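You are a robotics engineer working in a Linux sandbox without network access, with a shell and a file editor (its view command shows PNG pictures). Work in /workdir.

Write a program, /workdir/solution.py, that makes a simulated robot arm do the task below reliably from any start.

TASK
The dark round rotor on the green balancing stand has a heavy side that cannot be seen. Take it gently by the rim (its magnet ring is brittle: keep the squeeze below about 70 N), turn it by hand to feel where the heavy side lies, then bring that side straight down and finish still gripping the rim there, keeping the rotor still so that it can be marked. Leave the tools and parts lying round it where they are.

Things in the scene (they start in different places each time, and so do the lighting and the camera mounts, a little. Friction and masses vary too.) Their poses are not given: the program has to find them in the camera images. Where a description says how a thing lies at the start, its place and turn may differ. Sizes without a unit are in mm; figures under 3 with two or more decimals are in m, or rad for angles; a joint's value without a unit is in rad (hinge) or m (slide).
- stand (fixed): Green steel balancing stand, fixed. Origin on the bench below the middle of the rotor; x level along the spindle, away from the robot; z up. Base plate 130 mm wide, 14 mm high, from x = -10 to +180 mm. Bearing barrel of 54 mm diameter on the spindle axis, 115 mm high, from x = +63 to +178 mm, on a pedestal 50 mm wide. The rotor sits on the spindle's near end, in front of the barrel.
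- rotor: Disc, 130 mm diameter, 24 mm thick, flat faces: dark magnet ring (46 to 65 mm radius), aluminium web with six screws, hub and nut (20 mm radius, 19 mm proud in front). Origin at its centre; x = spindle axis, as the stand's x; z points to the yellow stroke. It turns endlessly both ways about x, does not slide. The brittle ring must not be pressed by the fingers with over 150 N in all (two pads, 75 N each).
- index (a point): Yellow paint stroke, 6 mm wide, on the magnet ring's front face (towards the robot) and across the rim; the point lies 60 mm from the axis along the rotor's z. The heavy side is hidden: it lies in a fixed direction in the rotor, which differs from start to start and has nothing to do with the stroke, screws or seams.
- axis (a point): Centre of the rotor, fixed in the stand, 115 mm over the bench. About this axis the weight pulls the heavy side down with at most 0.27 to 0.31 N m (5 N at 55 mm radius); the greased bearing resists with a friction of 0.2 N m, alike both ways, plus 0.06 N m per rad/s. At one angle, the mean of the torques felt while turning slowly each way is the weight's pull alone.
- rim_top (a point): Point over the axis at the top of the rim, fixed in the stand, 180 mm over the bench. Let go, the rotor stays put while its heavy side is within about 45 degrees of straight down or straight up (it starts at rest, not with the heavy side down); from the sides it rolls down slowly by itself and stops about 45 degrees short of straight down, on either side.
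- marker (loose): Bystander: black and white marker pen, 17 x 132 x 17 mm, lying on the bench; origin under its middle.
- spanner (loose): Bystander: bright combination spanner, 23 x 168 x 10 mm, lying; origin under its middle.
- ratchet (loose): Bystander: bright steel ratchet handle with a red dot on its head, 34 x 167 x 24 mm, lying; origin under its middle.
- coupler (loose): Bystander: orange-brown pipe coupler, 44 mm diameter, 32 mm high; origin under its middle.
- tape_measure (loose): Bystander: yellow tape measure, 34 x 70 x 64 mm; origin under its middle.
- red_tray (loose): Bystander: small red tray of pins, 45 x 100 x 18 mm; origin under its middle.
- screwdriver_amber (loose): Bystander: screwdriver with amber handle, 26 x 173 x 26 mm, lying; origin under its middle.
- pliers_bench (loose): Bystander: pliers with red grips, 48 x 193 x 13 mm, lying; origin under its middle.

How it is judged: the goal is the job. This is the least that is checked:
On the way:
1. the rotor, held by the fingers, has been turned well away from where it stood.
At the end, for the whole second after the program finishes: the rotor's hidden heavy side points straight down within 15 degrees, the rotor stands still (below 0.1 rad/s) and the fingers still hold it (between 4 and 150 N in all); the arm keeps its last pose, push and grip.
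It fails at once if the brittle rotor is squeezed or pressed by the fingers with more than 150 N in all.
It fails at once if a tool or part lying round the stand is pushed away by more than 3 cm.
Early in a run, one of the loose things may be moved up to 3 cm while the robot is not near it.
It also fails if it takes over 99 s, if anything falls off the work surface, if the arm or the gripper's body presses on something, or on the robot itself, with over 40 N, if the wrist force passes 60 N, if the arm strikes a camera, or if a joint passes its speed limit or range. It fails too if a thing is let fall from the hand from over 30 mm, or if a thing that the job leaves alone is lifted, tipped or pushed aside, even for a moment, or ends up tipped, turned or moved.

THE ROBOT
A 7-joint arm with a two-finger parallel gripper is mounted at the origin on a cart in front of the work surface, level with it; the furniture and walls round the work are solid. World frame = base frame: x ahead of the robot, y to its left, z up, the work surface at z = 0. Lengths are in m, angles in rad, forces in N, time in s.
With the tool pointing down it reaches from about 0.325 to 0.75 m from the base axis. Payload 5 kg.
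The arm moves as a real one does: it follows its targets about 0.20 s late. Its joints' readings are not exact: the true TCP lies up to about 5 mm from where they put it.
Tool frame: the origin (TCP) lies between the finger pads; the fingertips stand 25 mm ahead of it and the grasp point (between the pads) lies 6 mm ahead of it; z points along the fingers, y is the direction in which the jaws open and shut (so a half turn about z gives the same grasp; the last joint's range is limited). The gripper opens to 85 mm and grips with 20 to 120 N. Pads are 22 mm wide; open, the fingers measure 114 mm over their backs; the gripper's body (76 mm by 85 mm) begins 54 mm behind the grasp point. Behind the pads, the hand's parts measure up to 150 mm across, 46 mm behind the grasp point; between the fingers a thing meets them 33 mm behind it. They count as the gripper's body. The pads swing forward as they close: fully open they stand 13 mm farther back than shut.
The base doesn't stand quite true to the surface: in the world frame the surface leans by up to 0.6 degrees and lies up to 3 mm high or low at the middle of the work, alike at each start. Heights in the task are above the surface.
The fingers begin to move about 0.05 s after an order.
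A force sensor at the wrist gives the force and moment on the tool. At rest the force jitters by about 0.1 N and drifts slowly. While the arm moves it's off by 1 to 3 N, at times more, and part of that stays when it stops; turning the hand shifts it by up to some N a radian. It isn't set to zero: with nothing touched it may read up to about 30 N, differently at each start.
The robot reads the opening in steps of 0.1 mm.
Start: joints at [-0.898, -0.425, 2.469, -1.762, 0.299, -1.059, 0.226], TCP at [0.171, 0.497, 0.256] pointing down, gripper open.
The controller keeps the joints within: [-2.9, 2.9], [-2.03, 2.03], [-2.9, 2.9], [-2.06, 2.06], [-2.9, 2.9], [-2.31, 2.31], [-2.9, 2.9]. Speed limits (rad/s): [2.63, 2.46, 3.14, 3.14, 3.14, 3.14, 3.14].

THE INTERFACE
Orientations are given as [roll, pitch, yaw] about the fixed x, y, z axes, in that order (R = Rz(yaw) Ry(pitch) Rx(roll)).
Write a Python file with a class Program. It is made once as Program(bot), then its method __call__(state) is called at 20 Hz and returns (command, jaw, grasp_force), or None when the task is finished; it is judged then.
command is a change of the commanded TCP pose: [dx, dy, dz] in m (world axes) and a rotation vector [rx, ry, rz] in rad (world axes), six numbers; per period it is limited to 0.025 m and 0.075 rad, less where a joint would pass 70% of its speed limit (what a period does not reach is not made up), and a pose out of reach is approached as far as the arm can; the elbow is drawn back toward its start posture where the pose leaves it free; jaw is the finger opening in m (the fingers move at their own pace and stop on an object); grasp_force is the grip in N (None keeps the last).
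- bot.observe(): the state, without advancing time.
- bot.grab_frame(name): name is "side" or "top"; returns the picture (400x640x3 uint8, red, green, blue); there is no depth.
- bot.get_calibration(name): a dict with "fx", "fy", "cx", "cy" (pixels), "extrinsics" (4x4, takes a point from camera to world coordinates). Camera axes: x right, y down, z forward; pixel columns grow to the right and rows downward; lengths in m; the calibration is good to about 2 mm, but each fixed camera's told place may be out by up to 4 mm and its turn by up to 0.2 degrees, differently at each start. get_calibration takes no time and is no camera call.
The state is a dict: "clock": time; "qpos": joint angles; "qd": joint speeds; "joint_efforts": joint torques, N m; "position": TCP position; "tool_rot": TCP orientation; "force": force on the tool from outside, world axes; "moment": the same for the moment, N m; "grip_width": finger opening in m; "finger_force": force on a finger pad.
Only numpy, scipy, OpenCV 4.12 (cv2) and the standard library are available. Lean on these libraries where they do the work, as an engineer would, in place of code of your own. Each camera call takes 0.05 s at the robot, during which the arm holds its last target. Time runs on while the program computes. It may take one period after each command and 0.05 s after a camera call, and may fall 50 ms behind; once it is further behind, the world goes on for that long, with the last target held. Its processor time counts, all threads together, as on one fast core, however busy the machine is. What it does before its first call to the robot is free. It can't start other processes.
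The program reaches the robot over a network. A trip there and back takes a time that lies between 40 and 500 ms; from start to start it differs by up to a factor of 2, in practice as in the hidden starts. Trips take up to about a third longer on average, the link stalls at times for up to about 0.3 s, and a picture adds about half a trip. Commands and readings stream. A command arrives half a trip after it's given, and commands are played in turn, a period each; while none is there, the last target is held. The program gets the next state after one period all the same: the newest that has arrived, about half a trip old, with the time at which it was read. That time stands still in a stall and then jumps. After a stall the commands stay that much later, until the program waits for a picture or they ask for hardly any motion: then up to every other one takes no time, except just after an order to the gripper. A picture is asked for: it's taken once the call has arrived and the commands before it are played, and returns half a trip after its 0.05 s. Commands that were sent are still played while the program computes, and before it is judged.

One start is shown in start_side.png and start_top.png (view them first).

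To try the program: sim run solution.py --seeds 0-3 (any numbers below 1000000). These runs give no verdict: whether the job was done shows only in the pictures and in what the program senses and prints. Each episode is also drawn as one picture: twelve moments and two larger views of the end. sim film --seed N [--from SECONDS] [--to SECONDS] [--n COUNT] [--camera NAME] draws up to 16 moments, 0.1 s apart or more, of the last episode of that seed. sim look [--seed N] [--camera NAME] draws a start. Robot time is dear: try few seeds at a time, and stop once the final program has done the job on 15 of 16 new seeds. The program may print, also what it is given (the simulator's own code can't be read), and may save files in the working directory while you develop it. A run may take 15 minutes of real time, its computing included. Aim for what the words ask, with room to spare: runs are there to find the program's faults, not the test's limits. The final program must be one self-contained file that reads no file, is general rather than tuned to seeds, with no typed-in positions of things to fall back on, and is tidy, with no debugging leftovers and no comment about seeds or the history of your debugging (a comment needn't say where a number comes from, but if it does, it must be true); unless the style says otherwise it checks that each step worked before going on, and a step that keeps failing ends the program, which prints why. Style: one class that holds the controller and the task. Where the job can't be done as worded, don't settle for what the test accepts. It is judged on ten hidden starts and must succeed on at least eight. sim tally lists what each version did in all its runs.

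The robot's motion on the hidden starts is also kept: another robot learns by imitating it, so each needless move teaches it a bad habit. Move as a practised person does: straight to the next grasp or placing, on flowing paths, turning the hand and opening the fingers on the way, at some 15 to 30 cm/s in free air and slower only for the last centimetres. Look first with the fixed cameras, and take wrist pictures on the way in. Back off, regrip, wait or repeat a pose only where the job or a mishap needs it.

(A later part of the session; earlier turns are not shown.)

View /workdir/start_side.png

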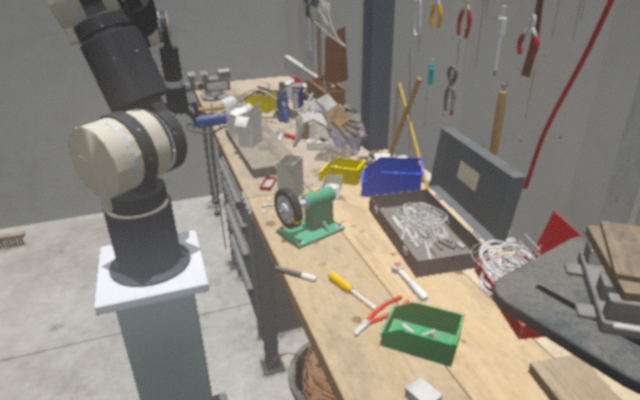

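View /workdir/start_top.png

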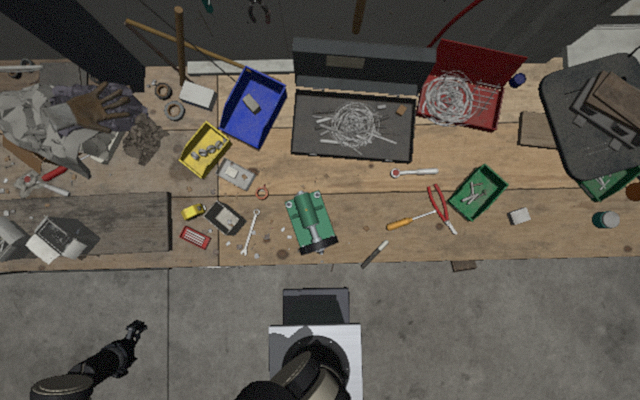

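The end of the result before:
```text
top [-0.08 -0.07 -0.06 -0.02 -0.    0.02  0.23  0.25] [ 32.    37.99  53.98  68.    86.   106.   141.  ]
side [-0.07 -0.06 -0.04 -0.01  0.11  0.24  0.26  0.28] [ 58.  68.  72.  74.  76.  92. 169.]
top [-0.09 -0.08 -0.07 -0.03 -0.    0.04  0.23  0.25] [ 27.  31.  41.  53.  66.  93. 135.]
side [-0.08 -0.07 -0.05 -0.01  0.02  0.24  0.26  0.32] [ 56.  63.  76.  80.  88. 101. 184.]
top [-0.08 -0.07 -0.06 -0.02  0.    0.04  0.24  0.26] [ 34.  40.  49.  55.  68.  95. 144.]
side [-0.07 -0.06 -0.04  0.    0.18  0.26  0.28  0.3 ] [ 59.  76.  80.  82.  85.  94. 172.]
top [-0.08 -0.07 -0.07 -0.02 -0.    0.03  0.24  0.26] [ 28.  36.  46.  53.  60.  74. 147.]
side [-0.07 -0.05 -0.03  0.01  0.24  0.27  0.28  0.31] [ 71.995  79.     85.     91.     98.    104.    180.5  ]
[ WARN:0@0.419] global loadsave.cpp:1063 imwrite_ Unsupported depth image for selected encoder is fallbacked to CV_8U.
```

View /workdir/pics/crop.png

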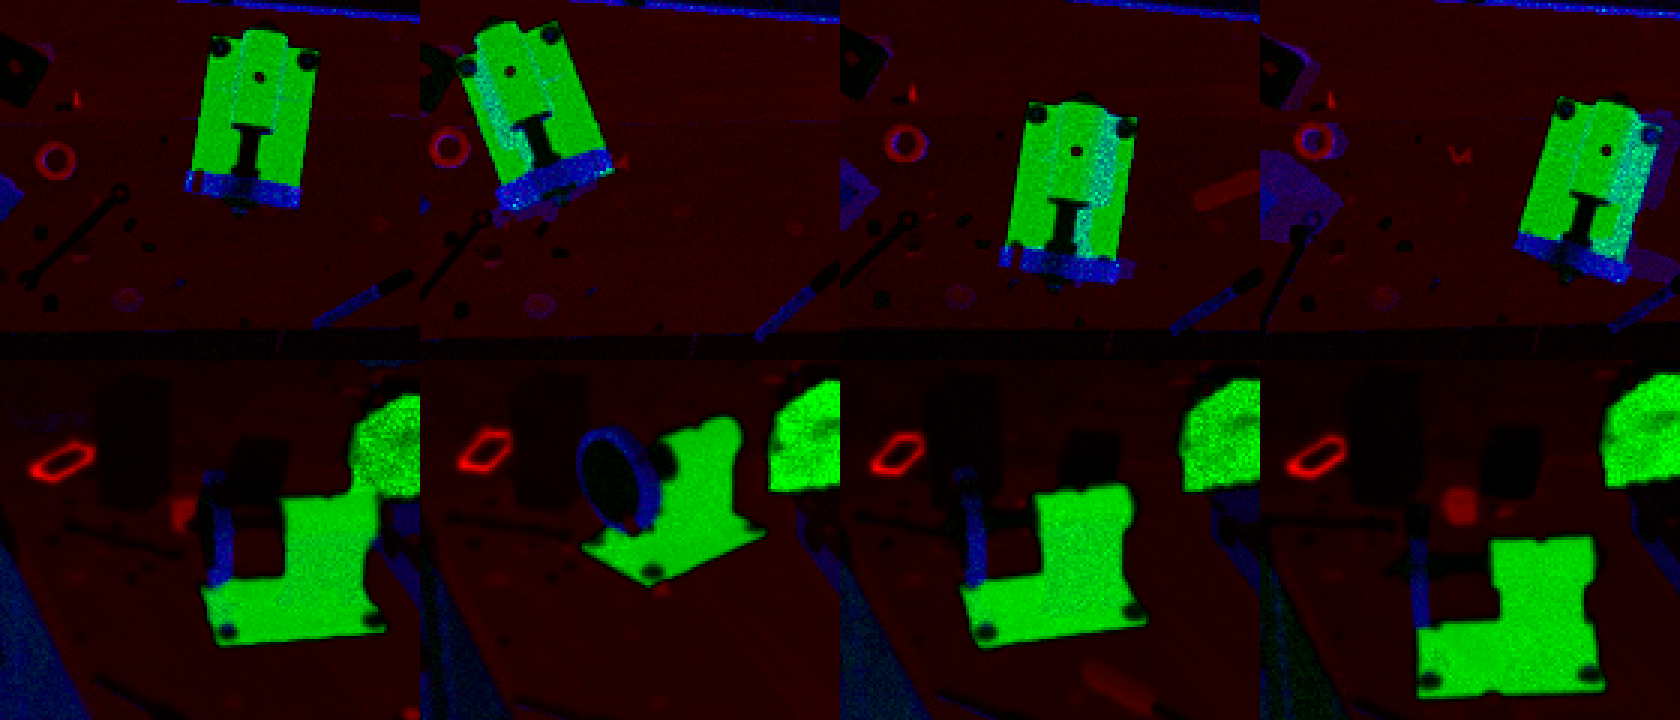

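```bash
cd /workdir; cat > dev/vis.py <<'E'
import numpy as np, cv2, pickle, glob, time
from scipy.optimize import least_squares
AXIS_Z=.115; RIM_R=.065
def box(x0,x1,hw,z0,z1):
    return np.array([[x,y,z] for x in (x0,x1) for y in (-hw,hw) for z in (z0,z1)])
def drum(x0,x1,r):
    a=np.linspace(0,2*np.pi,32,endpoint=False)
    return np.vstack([np.c_[np.full(32,x),r*np.cos(a),AXIS_Z+r*np.sin(a)] for x in (x0,x1)])
GREEN,DARK,OTHER=(255,0,0),(0,255,0),(0,0,0)
PARTS=[(box(-.01,.18,.065,0,.014),GREEN),(box(.072,.169,.025,.014,AXIS_Z),GREEN),(drum(.063,.178,.027),GREEN),
       (drum(.012,.063,.012),OTHER),(drum(-.012,.012,RIM_R),DARK),(drum(-.0121,-.012,.046),OTHER)]
def project(cal,p):
    T=cal['extrinsics']; q=(p-T[:3,3])@T[:3,:3]
    return q[...,:2]/q[...,2:]*[cal['fx'],cal['fy']]+[cal['cx'],cal['cy']]
def place(pose,p):
    c,s=np.cos(pose[2]),np.sin(pose[2])
    return p@np.array([[c,s,0],[-s,c,0],[0,0,1]])+[pose[0],pose[1],0]
def render(cal,pose,corner,size,ss=4,blur=1.):
    im=np.zeros((size*ss,size*ss,3),np.uint8)
    for pts,col in PARTS:
        uv=(project(cal,place(pose,pts))-corner+.5)*ss-.5
        cv2.fillConvexPoly(im,cv2.convexHull(np.round(uv*16).astype(np.int32)),col,cv2.LINE_8,4)
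    im=cv2.resize(im,(size,size),interpolation=cv2.INTER_AREA)
    return cv2.GaussianBlur(im[...,:2].astype(np.float32)/255,(0,0),blur)
def feats(img):
    f=img.astype(np.float32); r,g,b=f[...,0],f[...,1],f[...,2]
    green=np.clip(((g-r)/(g+r+10)+.02)/.22,0,1)*(g>b+3)
    v=f.max(2)
    dark=np.clip((110-v)/50,0,1)*(1-green)*np.clip(1-((r-b)-5)/12,0,1)
    return np.dstack([green,dark])
def backproj(cal,uv,z):
    T=cal['extrinsics']; d=T[:3,:3]@[(uv[0]-cal['cx'])/cal['fx'],(uv[1]-cal['cy'])/cal['fy'],1]
    return T[:3,3]+d*(z-T[2,3])/d[2]
S=96
def crop(F,cal,c,blur):
    corner=np.round(project(cal,c)).astype(int)-S//2
    return corner,cv2.GaussianBlur(cv2.getRectSubPix(np.dstack([F,F[...,0]]),(S,S),tuple(corner+(S-1)/2))[...,:2],(0,0),blur)
def locate(d,cams=('top','side')):
    F={c:feats(d[c]) for c in ('top','side')}; cal={c:d[c+'_cal'] for c in F}
    n,lab,st,cen=cv2.connectedComponentsWithStats((F['top'][...,0]>.6).astype(np.uint8))
    best=[]
    for i in range(1,n):
        if st[i,4]<400: continue
        c=backproj(cal['top'],cen[i],.05)
        corner,obs=crop(F['top'],cal['top'],c,1.5)
        for yaw in np.radians(np.arange(-80,81,10)):
            pose=np.array([c[0]-.095*np.cos(yaw),c[1]-.095*np.sin(yaw),yaw])
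            m=render(cal['top'],pose,corner,S,1,1.5)
            best.append(((m*obs).sum()/np.sqrt((m*m).sum()*(obs*obs).sum()),pose,c))
    sc,pose,c=max(best,key=lambda b:b[0])
    for blur in (2.,1.):
        V={k:crop(F[k],cal[k],c,blur) for k in cams}
        def res(p): return np.concatenate([((render(cal[k],p,V[k][0],S,4,np.hypot(blur,.5))-V[k][1])*[1,.7 if k=='top' else 0]).ravel() for k in cams])
        for it in range(4):
            r=res(pose); J=np.column_stack([(res(pose+h)-res(pose-h))/2/h.sum() for h in np.diag([.001,.001,.01])])
            pose=pose-np.linalg.lstsq(J,r,rcond=None)[0]
    return pose,sc,V
if __name__=='__main__':
    rows=[]
    for f in sorted(glob.glob('data/s*.pkl')):
        d=pickle.load(open(f,'rb'))
        for cams in (('top',),('side',),('top','side')):
            t=time.time(); pose,sc,V=locate(d,cams); print(cams,(pose*[1e3,1e3,57.3]).round(1),round(sc,2),round(time.time()-t,2))
        r=[]
        for k in V:
            m=render(d[k+'_cal'],pose,V[k][0],S,4,1.1); e=V[k][1]-m
            r.append(cv2.resize(np.clip(np.hstack([e[...,0],e[...,1]])*127+127,0,255).astype(np.uint8),None,fx=3,fy=3))
        rows.append(np.hstack(r))
    cv2.imwrite('pics/crop.png',np.vstack(rows[:4]))
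E
python3 dev/vis.py
```

View /workdir/pics/crop.png

```text
('top',) [516.6 -33.3  -9.4] 0.91 0.32
('side',) [519.1 -30.1 -13.5] 0.91 0.31
('top', 'side') [517.5 -32.  -10.7] 0.91 0.44
('top',) [531.1  82.7  20.4] 0.89 0.28
('side',) [537.1  70.9  23.5] 0.89 0.27
('top', 'side') [533.6  80.1  21.3] 0.89 0.45
('top',) [437.9  -6.5  -8.7] 0.96 0.32
('side',) [ 4.338e+02 -3.000e-01 -1.240e+01] 0.96 0.32
('top', 'side') [436.7  -5.1  -9.5] 0.96 0.44
('top',) [ 440.6 -106.4  -18.5] 0.95 0.28
('side',) [440.4 -97.9 -19.8] 0.95 0.28
('top', 'side') [ 440.  -104.1  -18.9] 0.95 0.45
```

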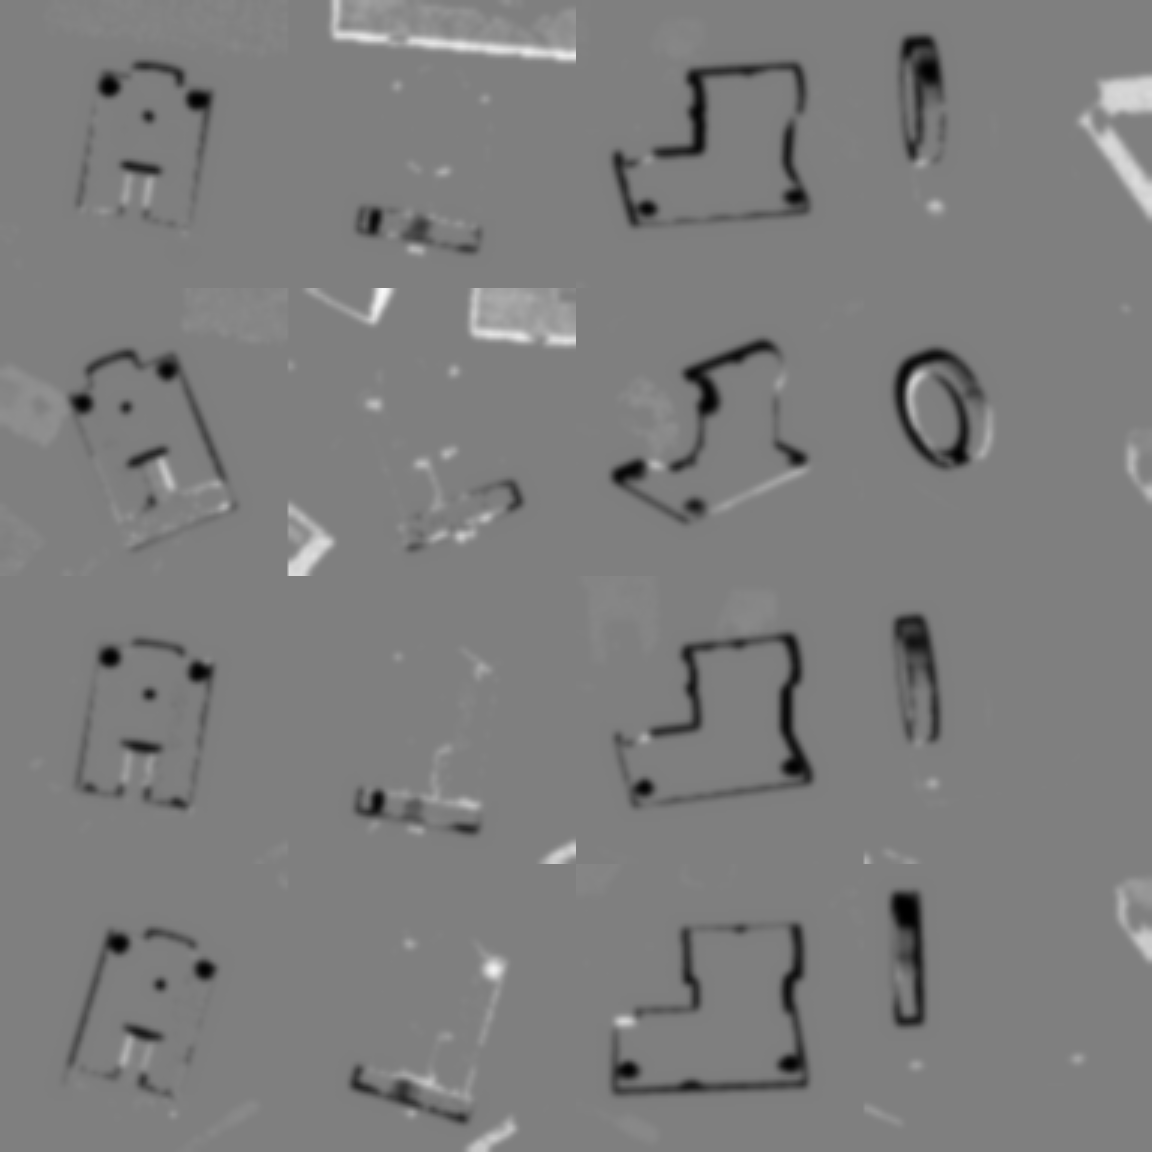

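```bash
cd /workdir; python3 - <<'E'
s=open('dev/vis.py').read()
s=s.replace("(drum(.012,.063,.012),OTHER),","(drum(.057,.064,.022),OTHER),(drum(.012,.063,.010),OTHER),")
s=s.replace("green=np.clip(((g-r)/(g+r+10)+.02)/.22,0,1)*(g>b+3)","green=np.clip(((g-r)/(g+r+10)+.03)/.19,0,1)*np.clip((g-b)/8,0,1)")
s=s.replace("PARTS=[(box(-.01,.18,.065,0,.014),GREEN),","PARTS=[(box(-.01,.18,.065,0,.014),GREEN)]+[(box(-.009,.009,.009,.014,.018)+[x,y,0],OTHER) for x in (.008,.162) for y in (-.048,.048)]+[")
s=s.replace("box(.072,.169","box(.074,.167")
open('dev/vis.py','w').write(s)
E
python3 dev/vis.py
```

View /workdir/pics/crop.png

```text
('top',) [517.7 -33.1  -9.6] 0.93 0.34
('side',) [519.  -32.2 -12.3] 0.93 0.29
('top', 'side') [518.1 -33.5  -9.9] 0.93 0.56
('top',) [532.1  83.3  20.3] 0.89 0.33
('side',) [536.   75.   20.9] 0.89 0.35
('top', 'side') [534.2  80.9  20.9] 0.89 0.59
('top',) [438.3  -6.5  -8.7] 0.97 0.38
('side',) [434.   -4.  -10.5] 0.97 0.36
('top', 'side') [436.5  -5.8  -9.1] 0.97 0.5
('top',) [ 441.3 -106.5  -18.8] 0.96 0.36
('side',) [440.3 -98.4 -19.9] 0.96 0.36
('top', 'side') [ 440.3 -104.1  -19. ] 0.96 0.45
```

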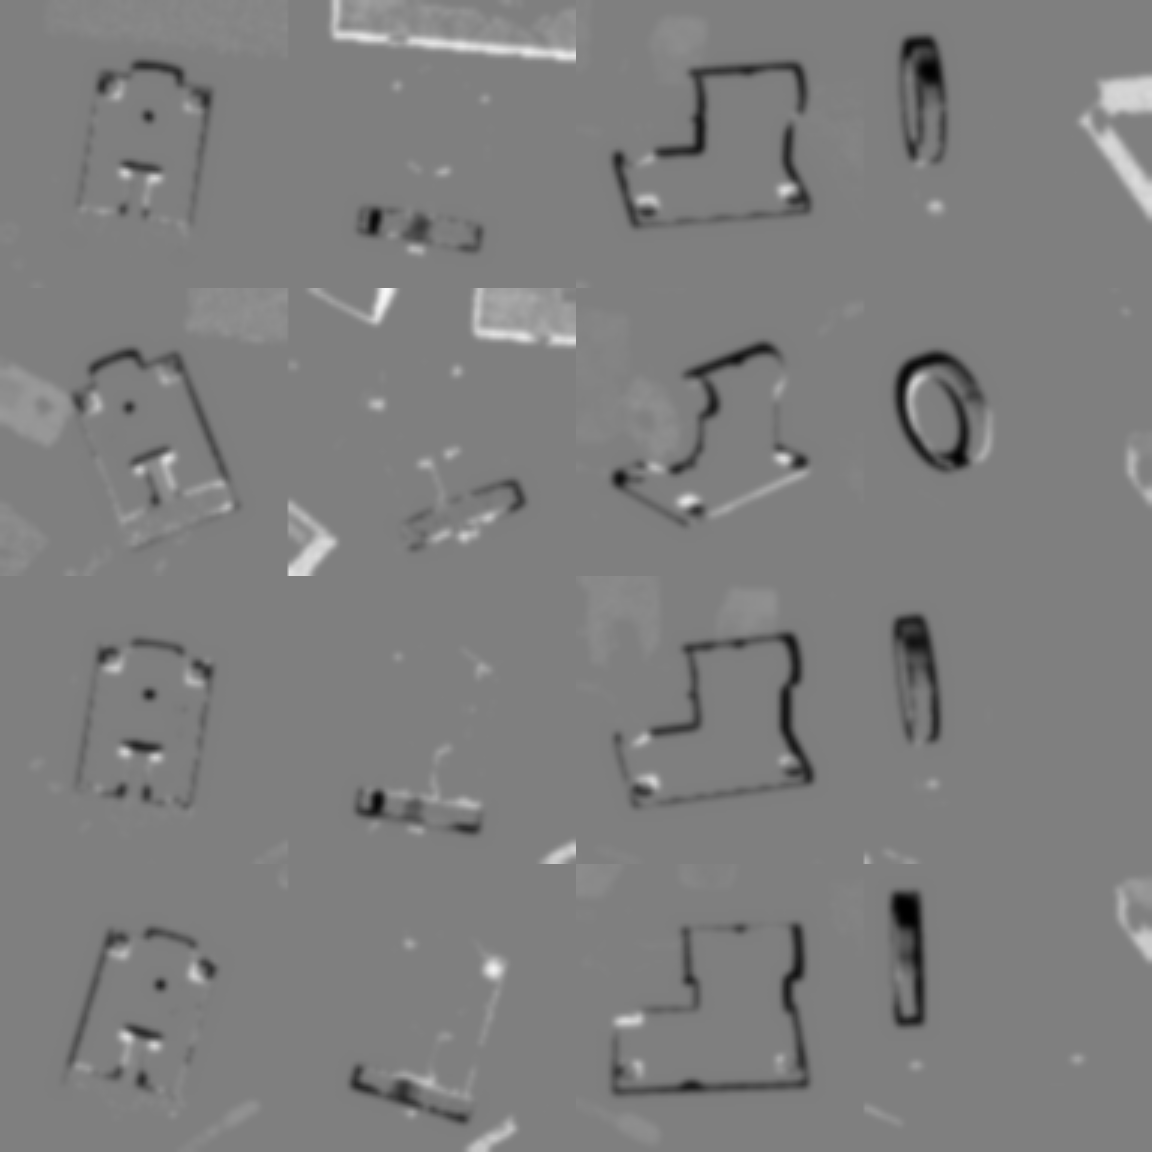

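```bash
cd /workdir; sed -i 's/+\[(box(-.009,.009,.009,.014,.018)+\[x,y,0\],OTHER) for x in (.008,.162) for y in (-.048,.048)\]+\[/+[(box(-.007,.007,.007,.014,.016)+[x,y,0],OTHER) for x in (.007,.163) for y in (-.05,.05)]+[/; s/drum(.063,.178,.027)/drum(.065,.175,.027)/; s/drum(.057,.064,.022)/drum(.060,.065,.022)/' dev/vis.py
cat > dev/base.py <<'E'
from scipy.spatial.transform import Rotation as Rot
import os
DT=.05
class Base:
    def __init__(s,bot):
        s.bot=bot; d={}
        for c in ('top','side'): d[c+'_cal']=bot.get_calibration(c); d[c]=bot.grab_frame(c)
        s.pose,_,_=locate(d); print(s.pose)
        s.c=np.array([*s.pose[:2],AXIS_Z]); s.Rs=Rot.from_euler('z',s.pose[2])
        st=bot.observe(); s.p=st['position'].copy(); s.R=Rot.from_euler('xyz',st['tool_rot'])
        s.jaw=.085; s.gf=20; s.log=[]; s.tag=''; s.g=s.task(); s.off=np.zeros(3)
    def at(s,th,r=.064):
        R=s.Rs*Rot.from_euler('x',th)
        return s.c+R.apply(np.array([0,0,r])+s.off),R*Rot.from_euler('xyz',[np.pi,0,np.pi/2])
    def __call__(s,st):
        s.st=st
        try: p,R=next(s.g)
        except StopIteration:
            pickle.dump(dict(log=s.log,pose=s.pose),open('/workdir/data/%s_%d.pkl'%(s.name,round(s.pose[0]*100)),'wb')); return None
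        cmd=np.r_[p-s.p,(R*s.R.inv()).as_rotvec()]; s.p,s.R=p,R
        s.log.append(dict(st,tag=s.tag,cp=p,cR=R.as_rotvec(),jaw=s.jaw))
        return cmd,s.jaw,s.gf
    def hold(s,T):
        for i in range(int(T/DT)): yield s.p,s.R
    def line(s,p,R,T):
        p0,R0=s.p,s.R; rv=(R*R0.inv()).as_rotvec(); n=int(T/DT)
        for i in range(1,n+1):
            u=i/n; u=u*u*(3-2*u); yield p0+u*(p-p0),Rot.from_rotvec(u*rv)*R0
    def arc(s,a,b,w,r=.064):
        n=int(abs(b-a)/w/DT)+8; v=np.minimum(1,np.minimum(np.arange(1,n+1),np.arange(n,0,-1))/8); u=np.cumsum(v)/v.sum()
        for x in u: yield s.at(a+(b-a)*x,r)
E
cat > dev/e1_.py <<'E'
class Program(Base):
    name='e1'
    def task(s):
        s.tag='go'; s.jaw=.06
        yield from s.line(*s.at(0,.125),3); yield from s.hold(1.5)
        s.tag='air'
        for a,b,w in [(0,1.,.5),(1.,-1.,.5),(-1.,1.,.25),(1.,0,.25)]:
            yield from s.arc(a,b,w,.125); yield from s.hold(1)
        s.tag='down'; yield from s.line(*s.at(0),1); yield from s.hold(1.5)
        s.tag='close'
        for j in np.arange(.045,.0,-.001): s.jaw=j; yield s.p,s.R
        yield from s.hold(1)
        s.tag='probe'
        for o in ([.001,0,0],[-.001,0,0],[0,0,0],[0,0,.001],[0,0,-.001],[0,0,0]):
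            s.off=np.array(o); yield from s.line(*s.at(0),.2); yield from s.hold(.8)
        s.tag='turn'
        for a,b,w in [(0,.4,.3),(.4,-.4,.3),(-.4,0,.3)]:
            yield from s.arc(a,b,w); yield from s.hold(1)
        s.tag='open'; s.jaw=.05; yield from s.hold(1.5)
E
mk(){ (sed '/^if __name__/,$d' dev/vis.py; cat dev/base.py dev/$1_.py) > dev/$1.py; }; mk e1; sim run dev/e1.py --seeds 0-1; ls data pics; python3 -c "import matplotlib; print(matplotlib.__version__)"
```

```text
seed 0: stopped at 41.54 s: the force at the wrist passed 60 N (41.54 s, 0.07 s of it while the program computed)
  peaks (forces smoothed over 0.04 s; joint_speed as a share of its limit): {'wrist_N': 60.31, 'joint_speed': 0.62}
  printed:
    [ 0.43704206 -0.00525777 -0.16454645]
seed 1: stopped at 41.29 s: the force at the wrist passed 60 N (41.29 s)
  peaks (forces smoothed over 0.04 s; joint_speed as a share of its limit): {'wrist_N': 60.18, 'joint_speed': 0.63}
  printed:
    [0.5343764  0.08039974 0.36918096]
seed 0 drawn, picture: /workdir/pics/film_6_0.png
seed 1 drawn, picture: /workdir/pics/film_6_1.png
2 run
data:
s000_891.pkl
s001_890.pkl
s002_887.pkl
s003_888.pkl

pics:
crop.png
film_6_0.png
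film_6_1.png
look_1.png
Traceback (most recent call last):
  File "<string>", line 1, in <module>
    import matplotlib; print(matplotlib.__version__)
    ^^^^^^^^^^^^^^^^^
ModuleNotFoundError: No module named 'matplotlib'
```

View /workdir/pics/film_6_0.png

```bash
cd /workdir; sim film --seed 0 --from 4 --to 41.5 --n 16 --camera side
```

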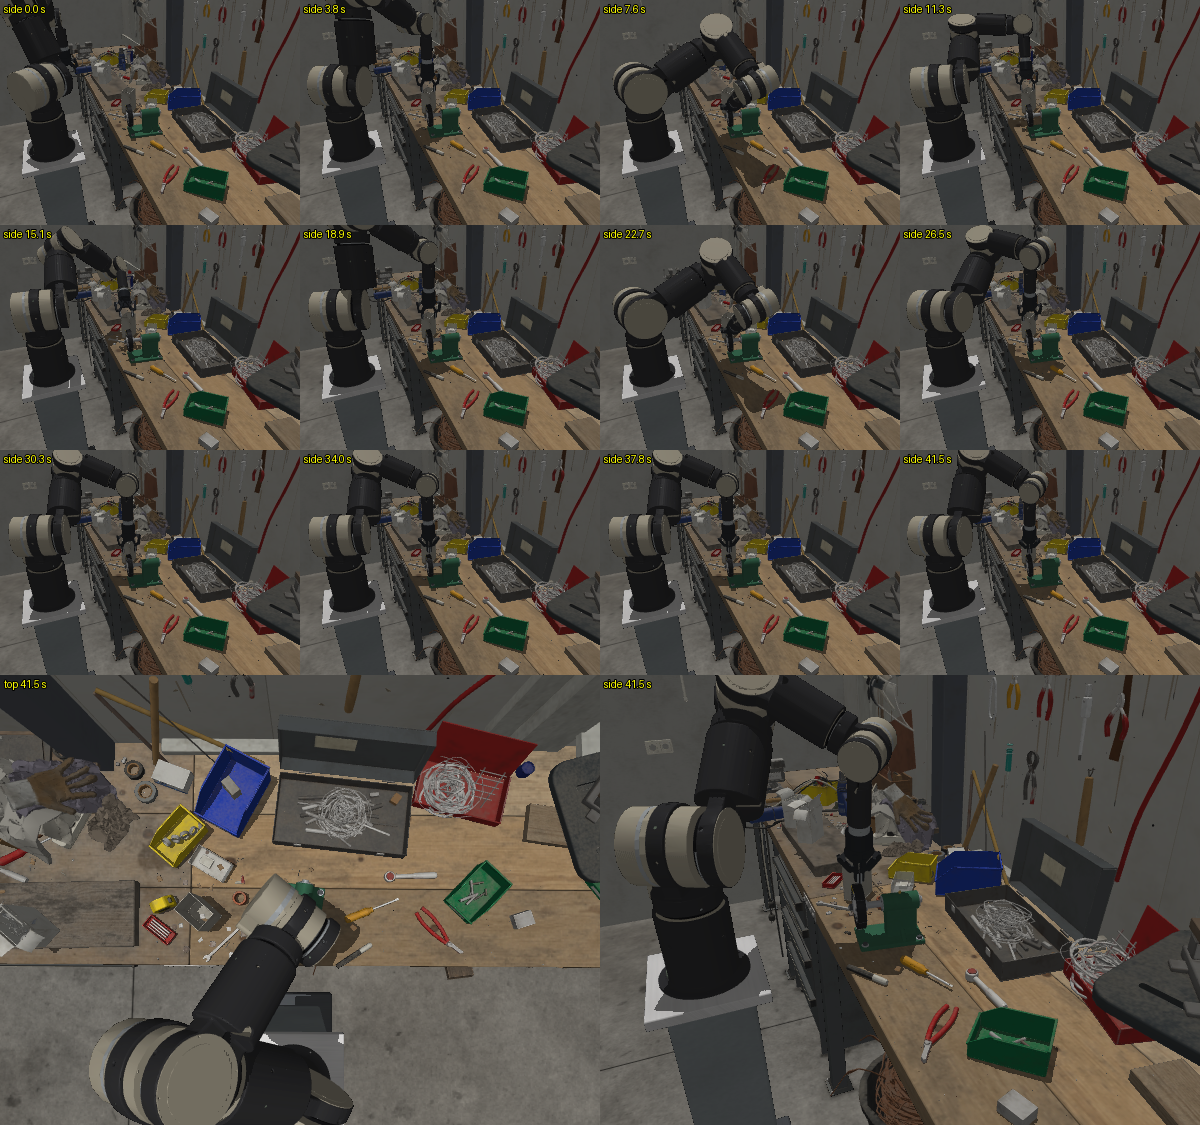

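```text
picture: /workdir/pics/part_0_0.png
```

```bash
cd /workdir; python3 - <<'E'
s=open('dev/base.py').read()
s=s.replace("s.off=np.zeros(3)\n","s.off=np.zeros(3)\n        s.f=open('/workdir/data/%s_%d.log'%(s.name,round(s.pose[0]*100)),'wb'); pickle.dump(s.pose,s.f)\n")
s=s.replace("            pickle.dump(dict(log=s.log,pose=s.pose),open('/workdir/data/%s_%d.pkl'%(s.name,round(s.pose[0]*100)),'wb')); return None","            return None")
s=s.replace("        return cmd","        pickle.dump(s.log[-1],s.f); s.f.flush()\n        return cmd")
open('dev/base.py','w').write(s)
s=open('dev/e1_.py').read()
s=s.replace("[(0,1.,.5),(1.,-1.,.5),(-1.,1.,.25),(1.,0,.25)]","[(0,1.,.5),(1.,-1.,.5),(-1.,1.,.3),(1.,0,.3)]")
s=s.replace("[(0,.4,.3),(.4,-.4,.3),(-.4,0,.3)]","[(0,.12,.1),(.12,-.12,.1),(-.12,0,.1)]")
open('dev/e1_.py','w').write(s)
E
cat > dev/mk.sh <<'E'
(sed '/^if __name__/,$d' dev/vis.py; cat dev/base.py dev/$1_.py) > dev/$1.py
E
cat > dev/pl.py <<'E'
import numpy as np,cv2,pickle
from scipy.spatial.transform import Rotation as Rot
np.set_printoptions(precision=3,suppress=True,linewidth=170)
def load(f):
    f=open(f,'rb'); pose=pickle.load(f); L=[]
    while True:
        try: L.append(pickle.load(f))
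        except Exception: break
    return pose,{k:np.array([l[k] for l in L]) for k in L[0]}
COL=[(0,0,220),(0,150,0),(220,0,0),(0,160,200),(180,0,180),(160,160,0),(0,0,0)]
def panel(x,Y,title,W=1500,H=230,dots=False):
    im=np.full((H,W,3),255,np.uint8); Y=np.asarray(Y,float); Y=Y.reshape(len(x),-1)
    lo,hi=np.nanmin(Y),np.nanmax(Y); hi+=1e-9; x0,x1=x.min(),x.max()
    px=lambda v:(60+(v-x0)/(x1-x0)*(W-70)); py=lambda v:H-18-(v-lo)/(hi-lo)*(H-30)
    def ticks(a,b,n):
        s=10**np.floor(np.log10((b-a)/n)); s*=[k for k in (1,2,5,10) if (b-a)/s/k<=n][0]; return np.arange(np.ceil(a/s),b/s)*s
    for v in ticks(lo,hi,8): cv2.line(im,(60,int(py(v))),(W,int(py(v))),(220,)*3); cv2.putText(im,'%.3g'%v,(2,int(py(v))+4),0,.4,(0,0,0))
    for v in ticks(x0,x1,W//60): cv2.line(im,(int(px(v)),0),(int(px(v)),H-15),(220,)*3); cv2.putText(im,'%.3g'%v,(int(px(v))-8,H-3),0,.4,(0,0,0))
    for k in range(Y.shape[1]):
        m=np.isfinite(Y[:,k]); P=np.c_[px(x[m]),py(Y[m,k])].astype(np.int32)
        if dots:
            for p in P: cv2.circle(im,tuple(map(int,p)),1,COL[k%7],-1)
        else: cv2.polylines(im,[P],False,COL[k%7],1,cv2.LINE_AA)
    cv2.putText(im,title,(65,14),0,.5,(0,0,0)); return im
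def save(ps,f='pics/plot.png'): cv2.imwrite(f,np.vstack(ps))
E
sh dev/mk.sh e1; sim run dev/e1.py --seeds 0-1; ls data
cat > dev/a1.py <<'E'
import sys; sys.path.insert(0,'dev')
from pl import *
pose,D=load(sys.argv[1]); t=D['clock']; R=Rot.from_euler('xyz',D['tool_rot']); Rs=Rot.from_euler('z',pose[2])
c=np.array([*pose[:2],.115]); z=Rs.inv().apply(R.apply([0,0,-1])); th=np.arctan2(-z[:,1],z[:,2])
i0=np.where(D['tag']=='air')[0][0]
F=D['force']-D['force'][i0]; M=D['moment']-D['moment'][i0]
Ft=R.inv().apply(D['force']); Mt=R.inv().apply(D['moment']); Ft-=Ft[i0]; Mt-=Mt[i0]
m=np.isin(D['tag'],sys.argv[2].split(','))
p=Rs.inv().apply(D['position']-c)
save([panel(t[m],D['qpos'][m],'q'),panel(t[m],th[m],'th',H=120),panel(t[m],Rs.inv().apply(F)[m],'F stand'),panel(t[m],Rs.inv().apply(M)[m],'M stand'),panel(t[m],Ft[m],'F tool'),panel(t[m],Mt[m],'M tool'),
 panel(t[m],np.c_[p[:,0]*1e3,(np.hypot(p[:,1],p[:,2])-np.hypot(p[:,1],p[:,2])[m][-1])*1e3,(np.arctan2(-p[:,1],p[:,2])-th)*64][m].clip(-5,5),'ax, rad, tang mm')])
E
python3 dev/a1.py data/e1_44.log go,air
```

View /workdir/pics/plot.png

```text
seed 0: ran (49.92 s, 0.07 s of it while the program computed)
  peaks (forces smoothed over 0.04 s; joint_speed as a share of its limit): {'wrist_N': 1.31, 'joint_speed': 0.62}
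  printed:
    [ 0.43704206 -0.00525777 -0.16454645]
seed 1: stopped at 43.09 s: the force at the wrist passed 60 N (43.09 s)
  peaks (forces smoothed over 0.04 s; joint_speed as a share of its limit): {'wrist_N': 60.07, 'joint_speed': 0.63}
  printed:
    [0.5343764  0.08039974 0.36918096]
seed 0 drawn, picture: /workdir/pics/film_8_0.png
seed 1 drawn, picture: /workdir/pics/film_8_1.png
2 run
e1_44.log
e1_53.log
s000_891.pkl
s001_890.pkl
s002_887.pkl
s003_888.pkl
```

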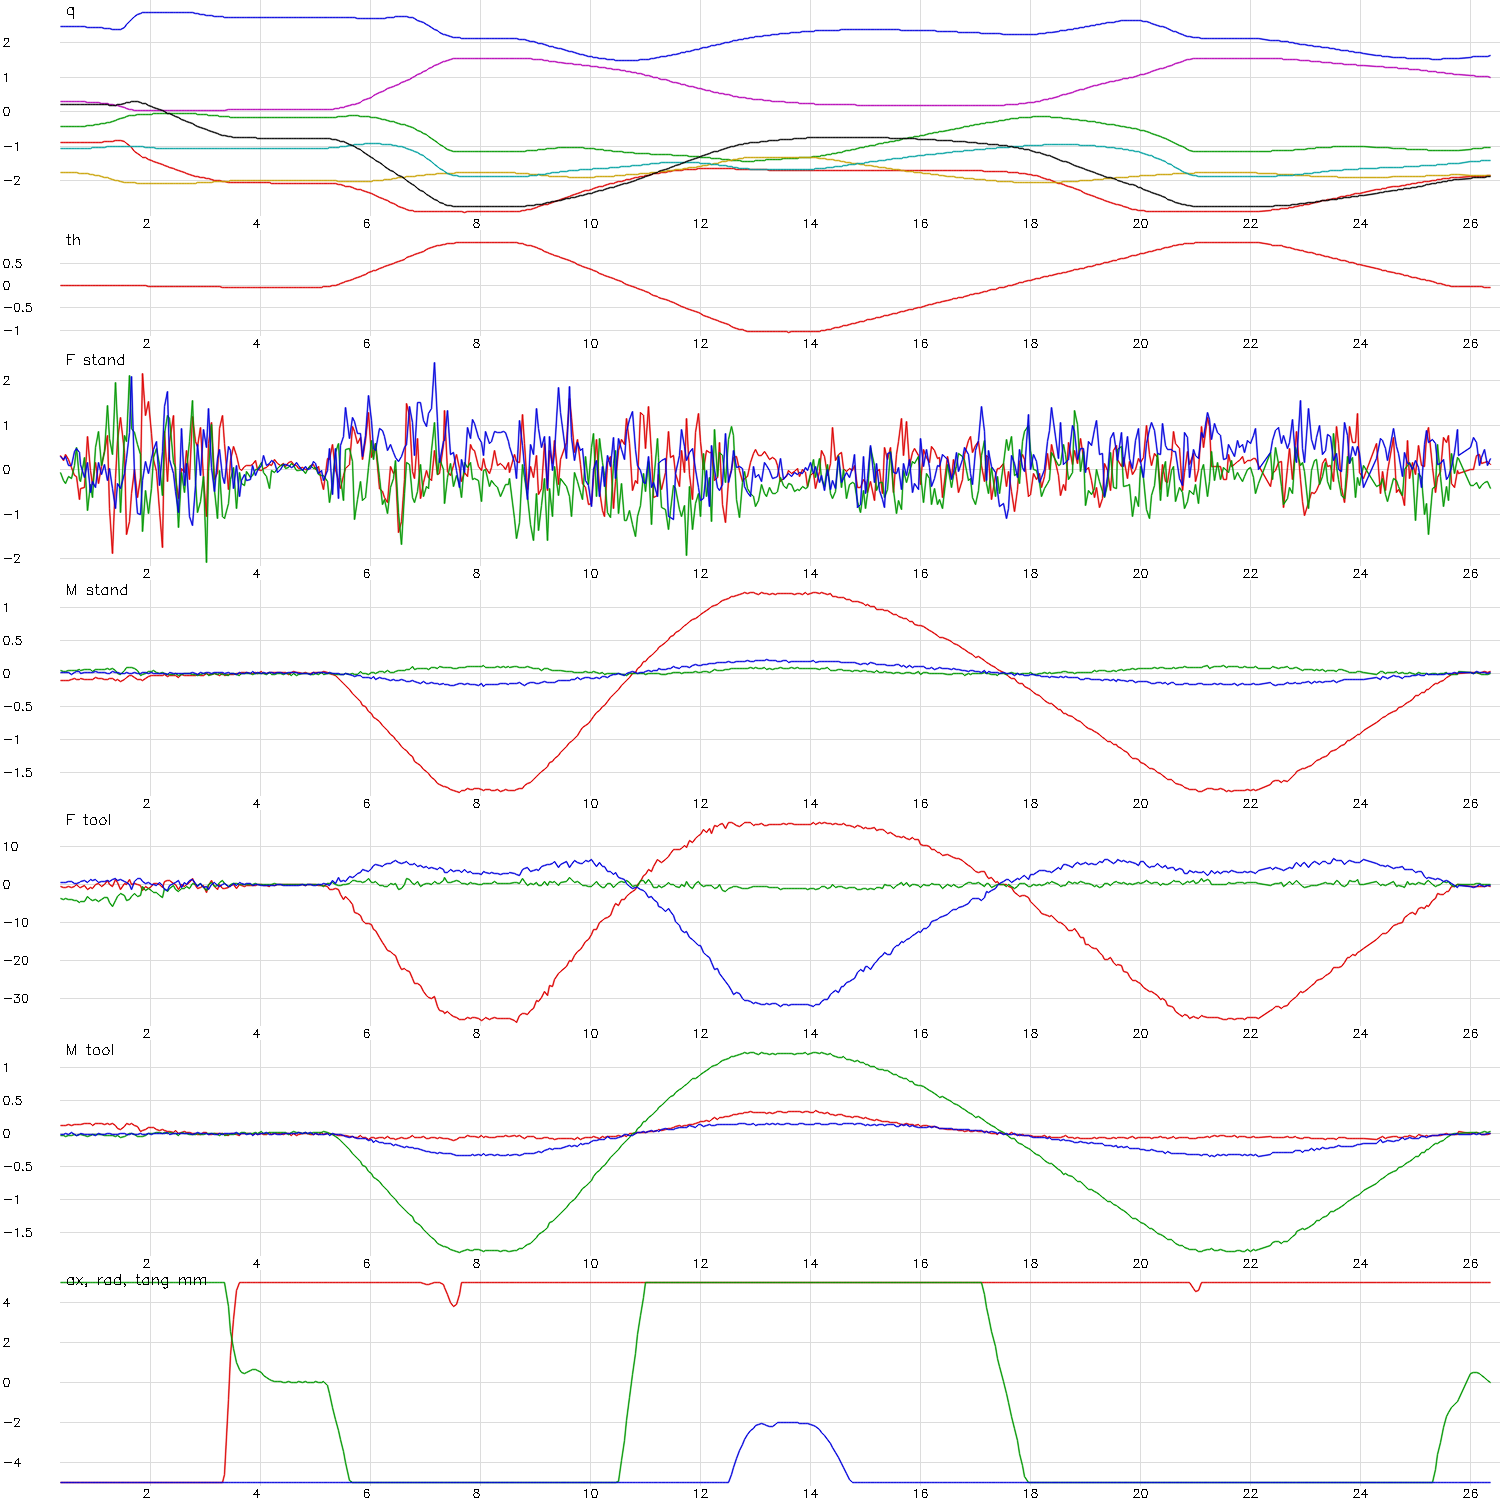

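```bash
cd /workdir; cat > dev/a2.py <<'E'
import sys; sys.path.insert(0,'dev')
from pl import *
from scipy.optimize import least_squares
from scipy.ndimage import uniform_filter1d as uf
ps=[]
Q=[];P=[];RR=[]
for f in ('data/e1_44.log','data/e1_53.log'):
    pose,D=load(f); t=D['clock']; R=Rot.from_euler('xyz',D['tool_rot']); Rs=Rot.from_euler('z',pose[2])
    Q.append(D['qpos']);P.append(D['position']);RR.append(R.as_matrix())
    i0=np.where(D['tag']=='air')[0][0]
    print('err',D['position'][i0-1]-D['cp'][i0-1],(R[i0-1]*Rot.from_rotvec(D['cR'][i0-1]).inv()).as_rotvec())
    i0=np.where(D['tag']=='down')[0][0]
    print('err',D['position'][i0-1]-D['cp'][i0-1],(R[i0-1]*Rot.from_rotvec(D['cR'][i0-1]).inv()).as_rotvec())
    m=np.isin(D['tag'],['go','air']); Rm=R.as_matrix()[m]; n=m.sum()
    g=np.array([0,0,-1.])
    A=np.concatenate([np.tile(np.eye(3),(n,1,1)),np.stack([np.cross(Rm[:,:,k],g) for k in range(3)],2)],2)
    for name,AA in (('world+grav',A),('+tool',np.concatenate([A,Rm],2))):
        x=np.linalg.lstsq(AA.reshape(3*n,-1),D['moment'][m].ravel(),rcond=None)[0]; r=D['moment'][m]-AA@x; print(name,x,r.std(0))
        ps.append(panel(t[m],uf(Rs.inv().apply(r),5,axis=0),'M res '+name,H=180))
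    A=np.concatenate([np.tile(np.eye(3),(n,1,1)),Rm],2)
    x=np.linalg.lstsq(A.reshape(3*n,-1),D['force'][m].ravel(),rcond=None)[0]; r=D['force'][m]-A@x; print('F',x,r.std(0))
    ps.append(panel(t[m],uf(Rs.inv().apply(D['force'][m]-D['force'][m].mean(0)),15,axis=0),'F',H=180))
    ps.append(panel(t[m],uf(Rs.inv().apply(r),15,axis=0),'F res',H=180))
    print(np.corrcoef(np.c_[r,D['moment'][m]-AA@np.linalg.lstsq(AA.reshape(3*n,-1),D['moment'][m].ravel(),rcond=None)[0]].T))
save(ps)
Q=np.vstack(Q)[::5];P=np.vstack(P)[::5];RR=np.vstack(RR)[::5]
import itertools
for sg in itertools.product((1,-1),repeat=7):
    R=Rot.identity(len(Q)); Rl=[]
    for k in range(7):
        R=R*Rot.from_rotvec(np.outer(Q[:,k]*sg[k],[0,0,1] if k%2==0 else [0,1,0])); Rl.append(R.as_matrix())
    E=(R.inv()*Rot.from_matrix(RR)); 
    if (E*E[0].inv()).magnitude().max()<.05:
        A=np.concatenate([np.tile(np.eye(3),(len(Q),1,1))[:,:,2:],Rl[1][:,:,2:],Rl[3][:,:,2:],Rl[5][:,:,2:]],2)
        x=np.linalg.lstsq(A.reshape(-1,4),P.ravel(),rcond=None)[0]
        print(sg,E[0].as_rotvec(),(E*E[0].inv()).magnitude().max(),x.round(4).tolist(),np.abs(A@x-P).max())
E
python3 dev/a2.py
```

View /workdir/pics/plot.png

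```text
err [0.014 0.045 0.016] [-0.031  0.03  -0.007]
err [0.014 0.045 0.016] [-0.031  0.03  -0.008]
world+grav [ 0.008 -0.195 -0.237 -0.556 -0.254  1.804] [0.015 0.04  0.107]
+tool [ 0.585 -0.295 -0.195 -0.567 -0.084  1.799 -0.213 -0.593  0.035] [0.014 0.013 0.012]
F [ 12.003  17.813 -31.291   0.441  -2.776   0.125] [0.502 0.539 0.481]
[[ 1.    -0.075  0.062 -0.139 -0.193 -0.067]
 [-0.075  1.     0.01   0.209  0.108 -0.03 ]
 [ 0.062  0.01   1.     0.281  0.071 -0.011]
 [-0.139  0.209  0.281  1.     0.17   0.069]
 [-0.193  0.108  0.071  0.17   1.     0.045]
 [-0.067 -0.03  -0.011  0.069  0.045  1.   ]]
err [0. 0. 0.] [ 0. -0. -0.]
err [-0.01   0.011  0.003] [-0.022 -0.019 -0.007]
world+grav [-0.024  0.007 -0.05   0.188  0.031  0.459] [0.018 0.029 0.042]
+tool [-0.08  -0.017 -0.093  0.22   0.021  0.46   0.025  0.088 -0.047] [0.014 0.011 0.041]
F [  3.465 -16.886  -8.376  -0.203  -0.536  -0.338] [0.512 0.497 0.525]
[[ 1.    -0.03   0.023 -0.048 -0.028  0.103]
 [-0.03   1.     0.004  0.105  0.029  0.004]
 [ 0.023  0.004  1.     0.207  0.089  0.009]
 [-0.048  0.105  0.207  1.     0.189 -0.048]
 [-0.028  0.029  0.089  0.189  1.    -0.017]
 [ 0.103  0.004  0.009 -0.048 -0.017  1.   ]]
(1, 1, 1, -1, 1, -1, 1) [ 0.    -0.    -3.141] 1.6608088993293322e-15 [0.4952, 0.2592, 0.4818, 0.2497] 0.26460743802862513
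```

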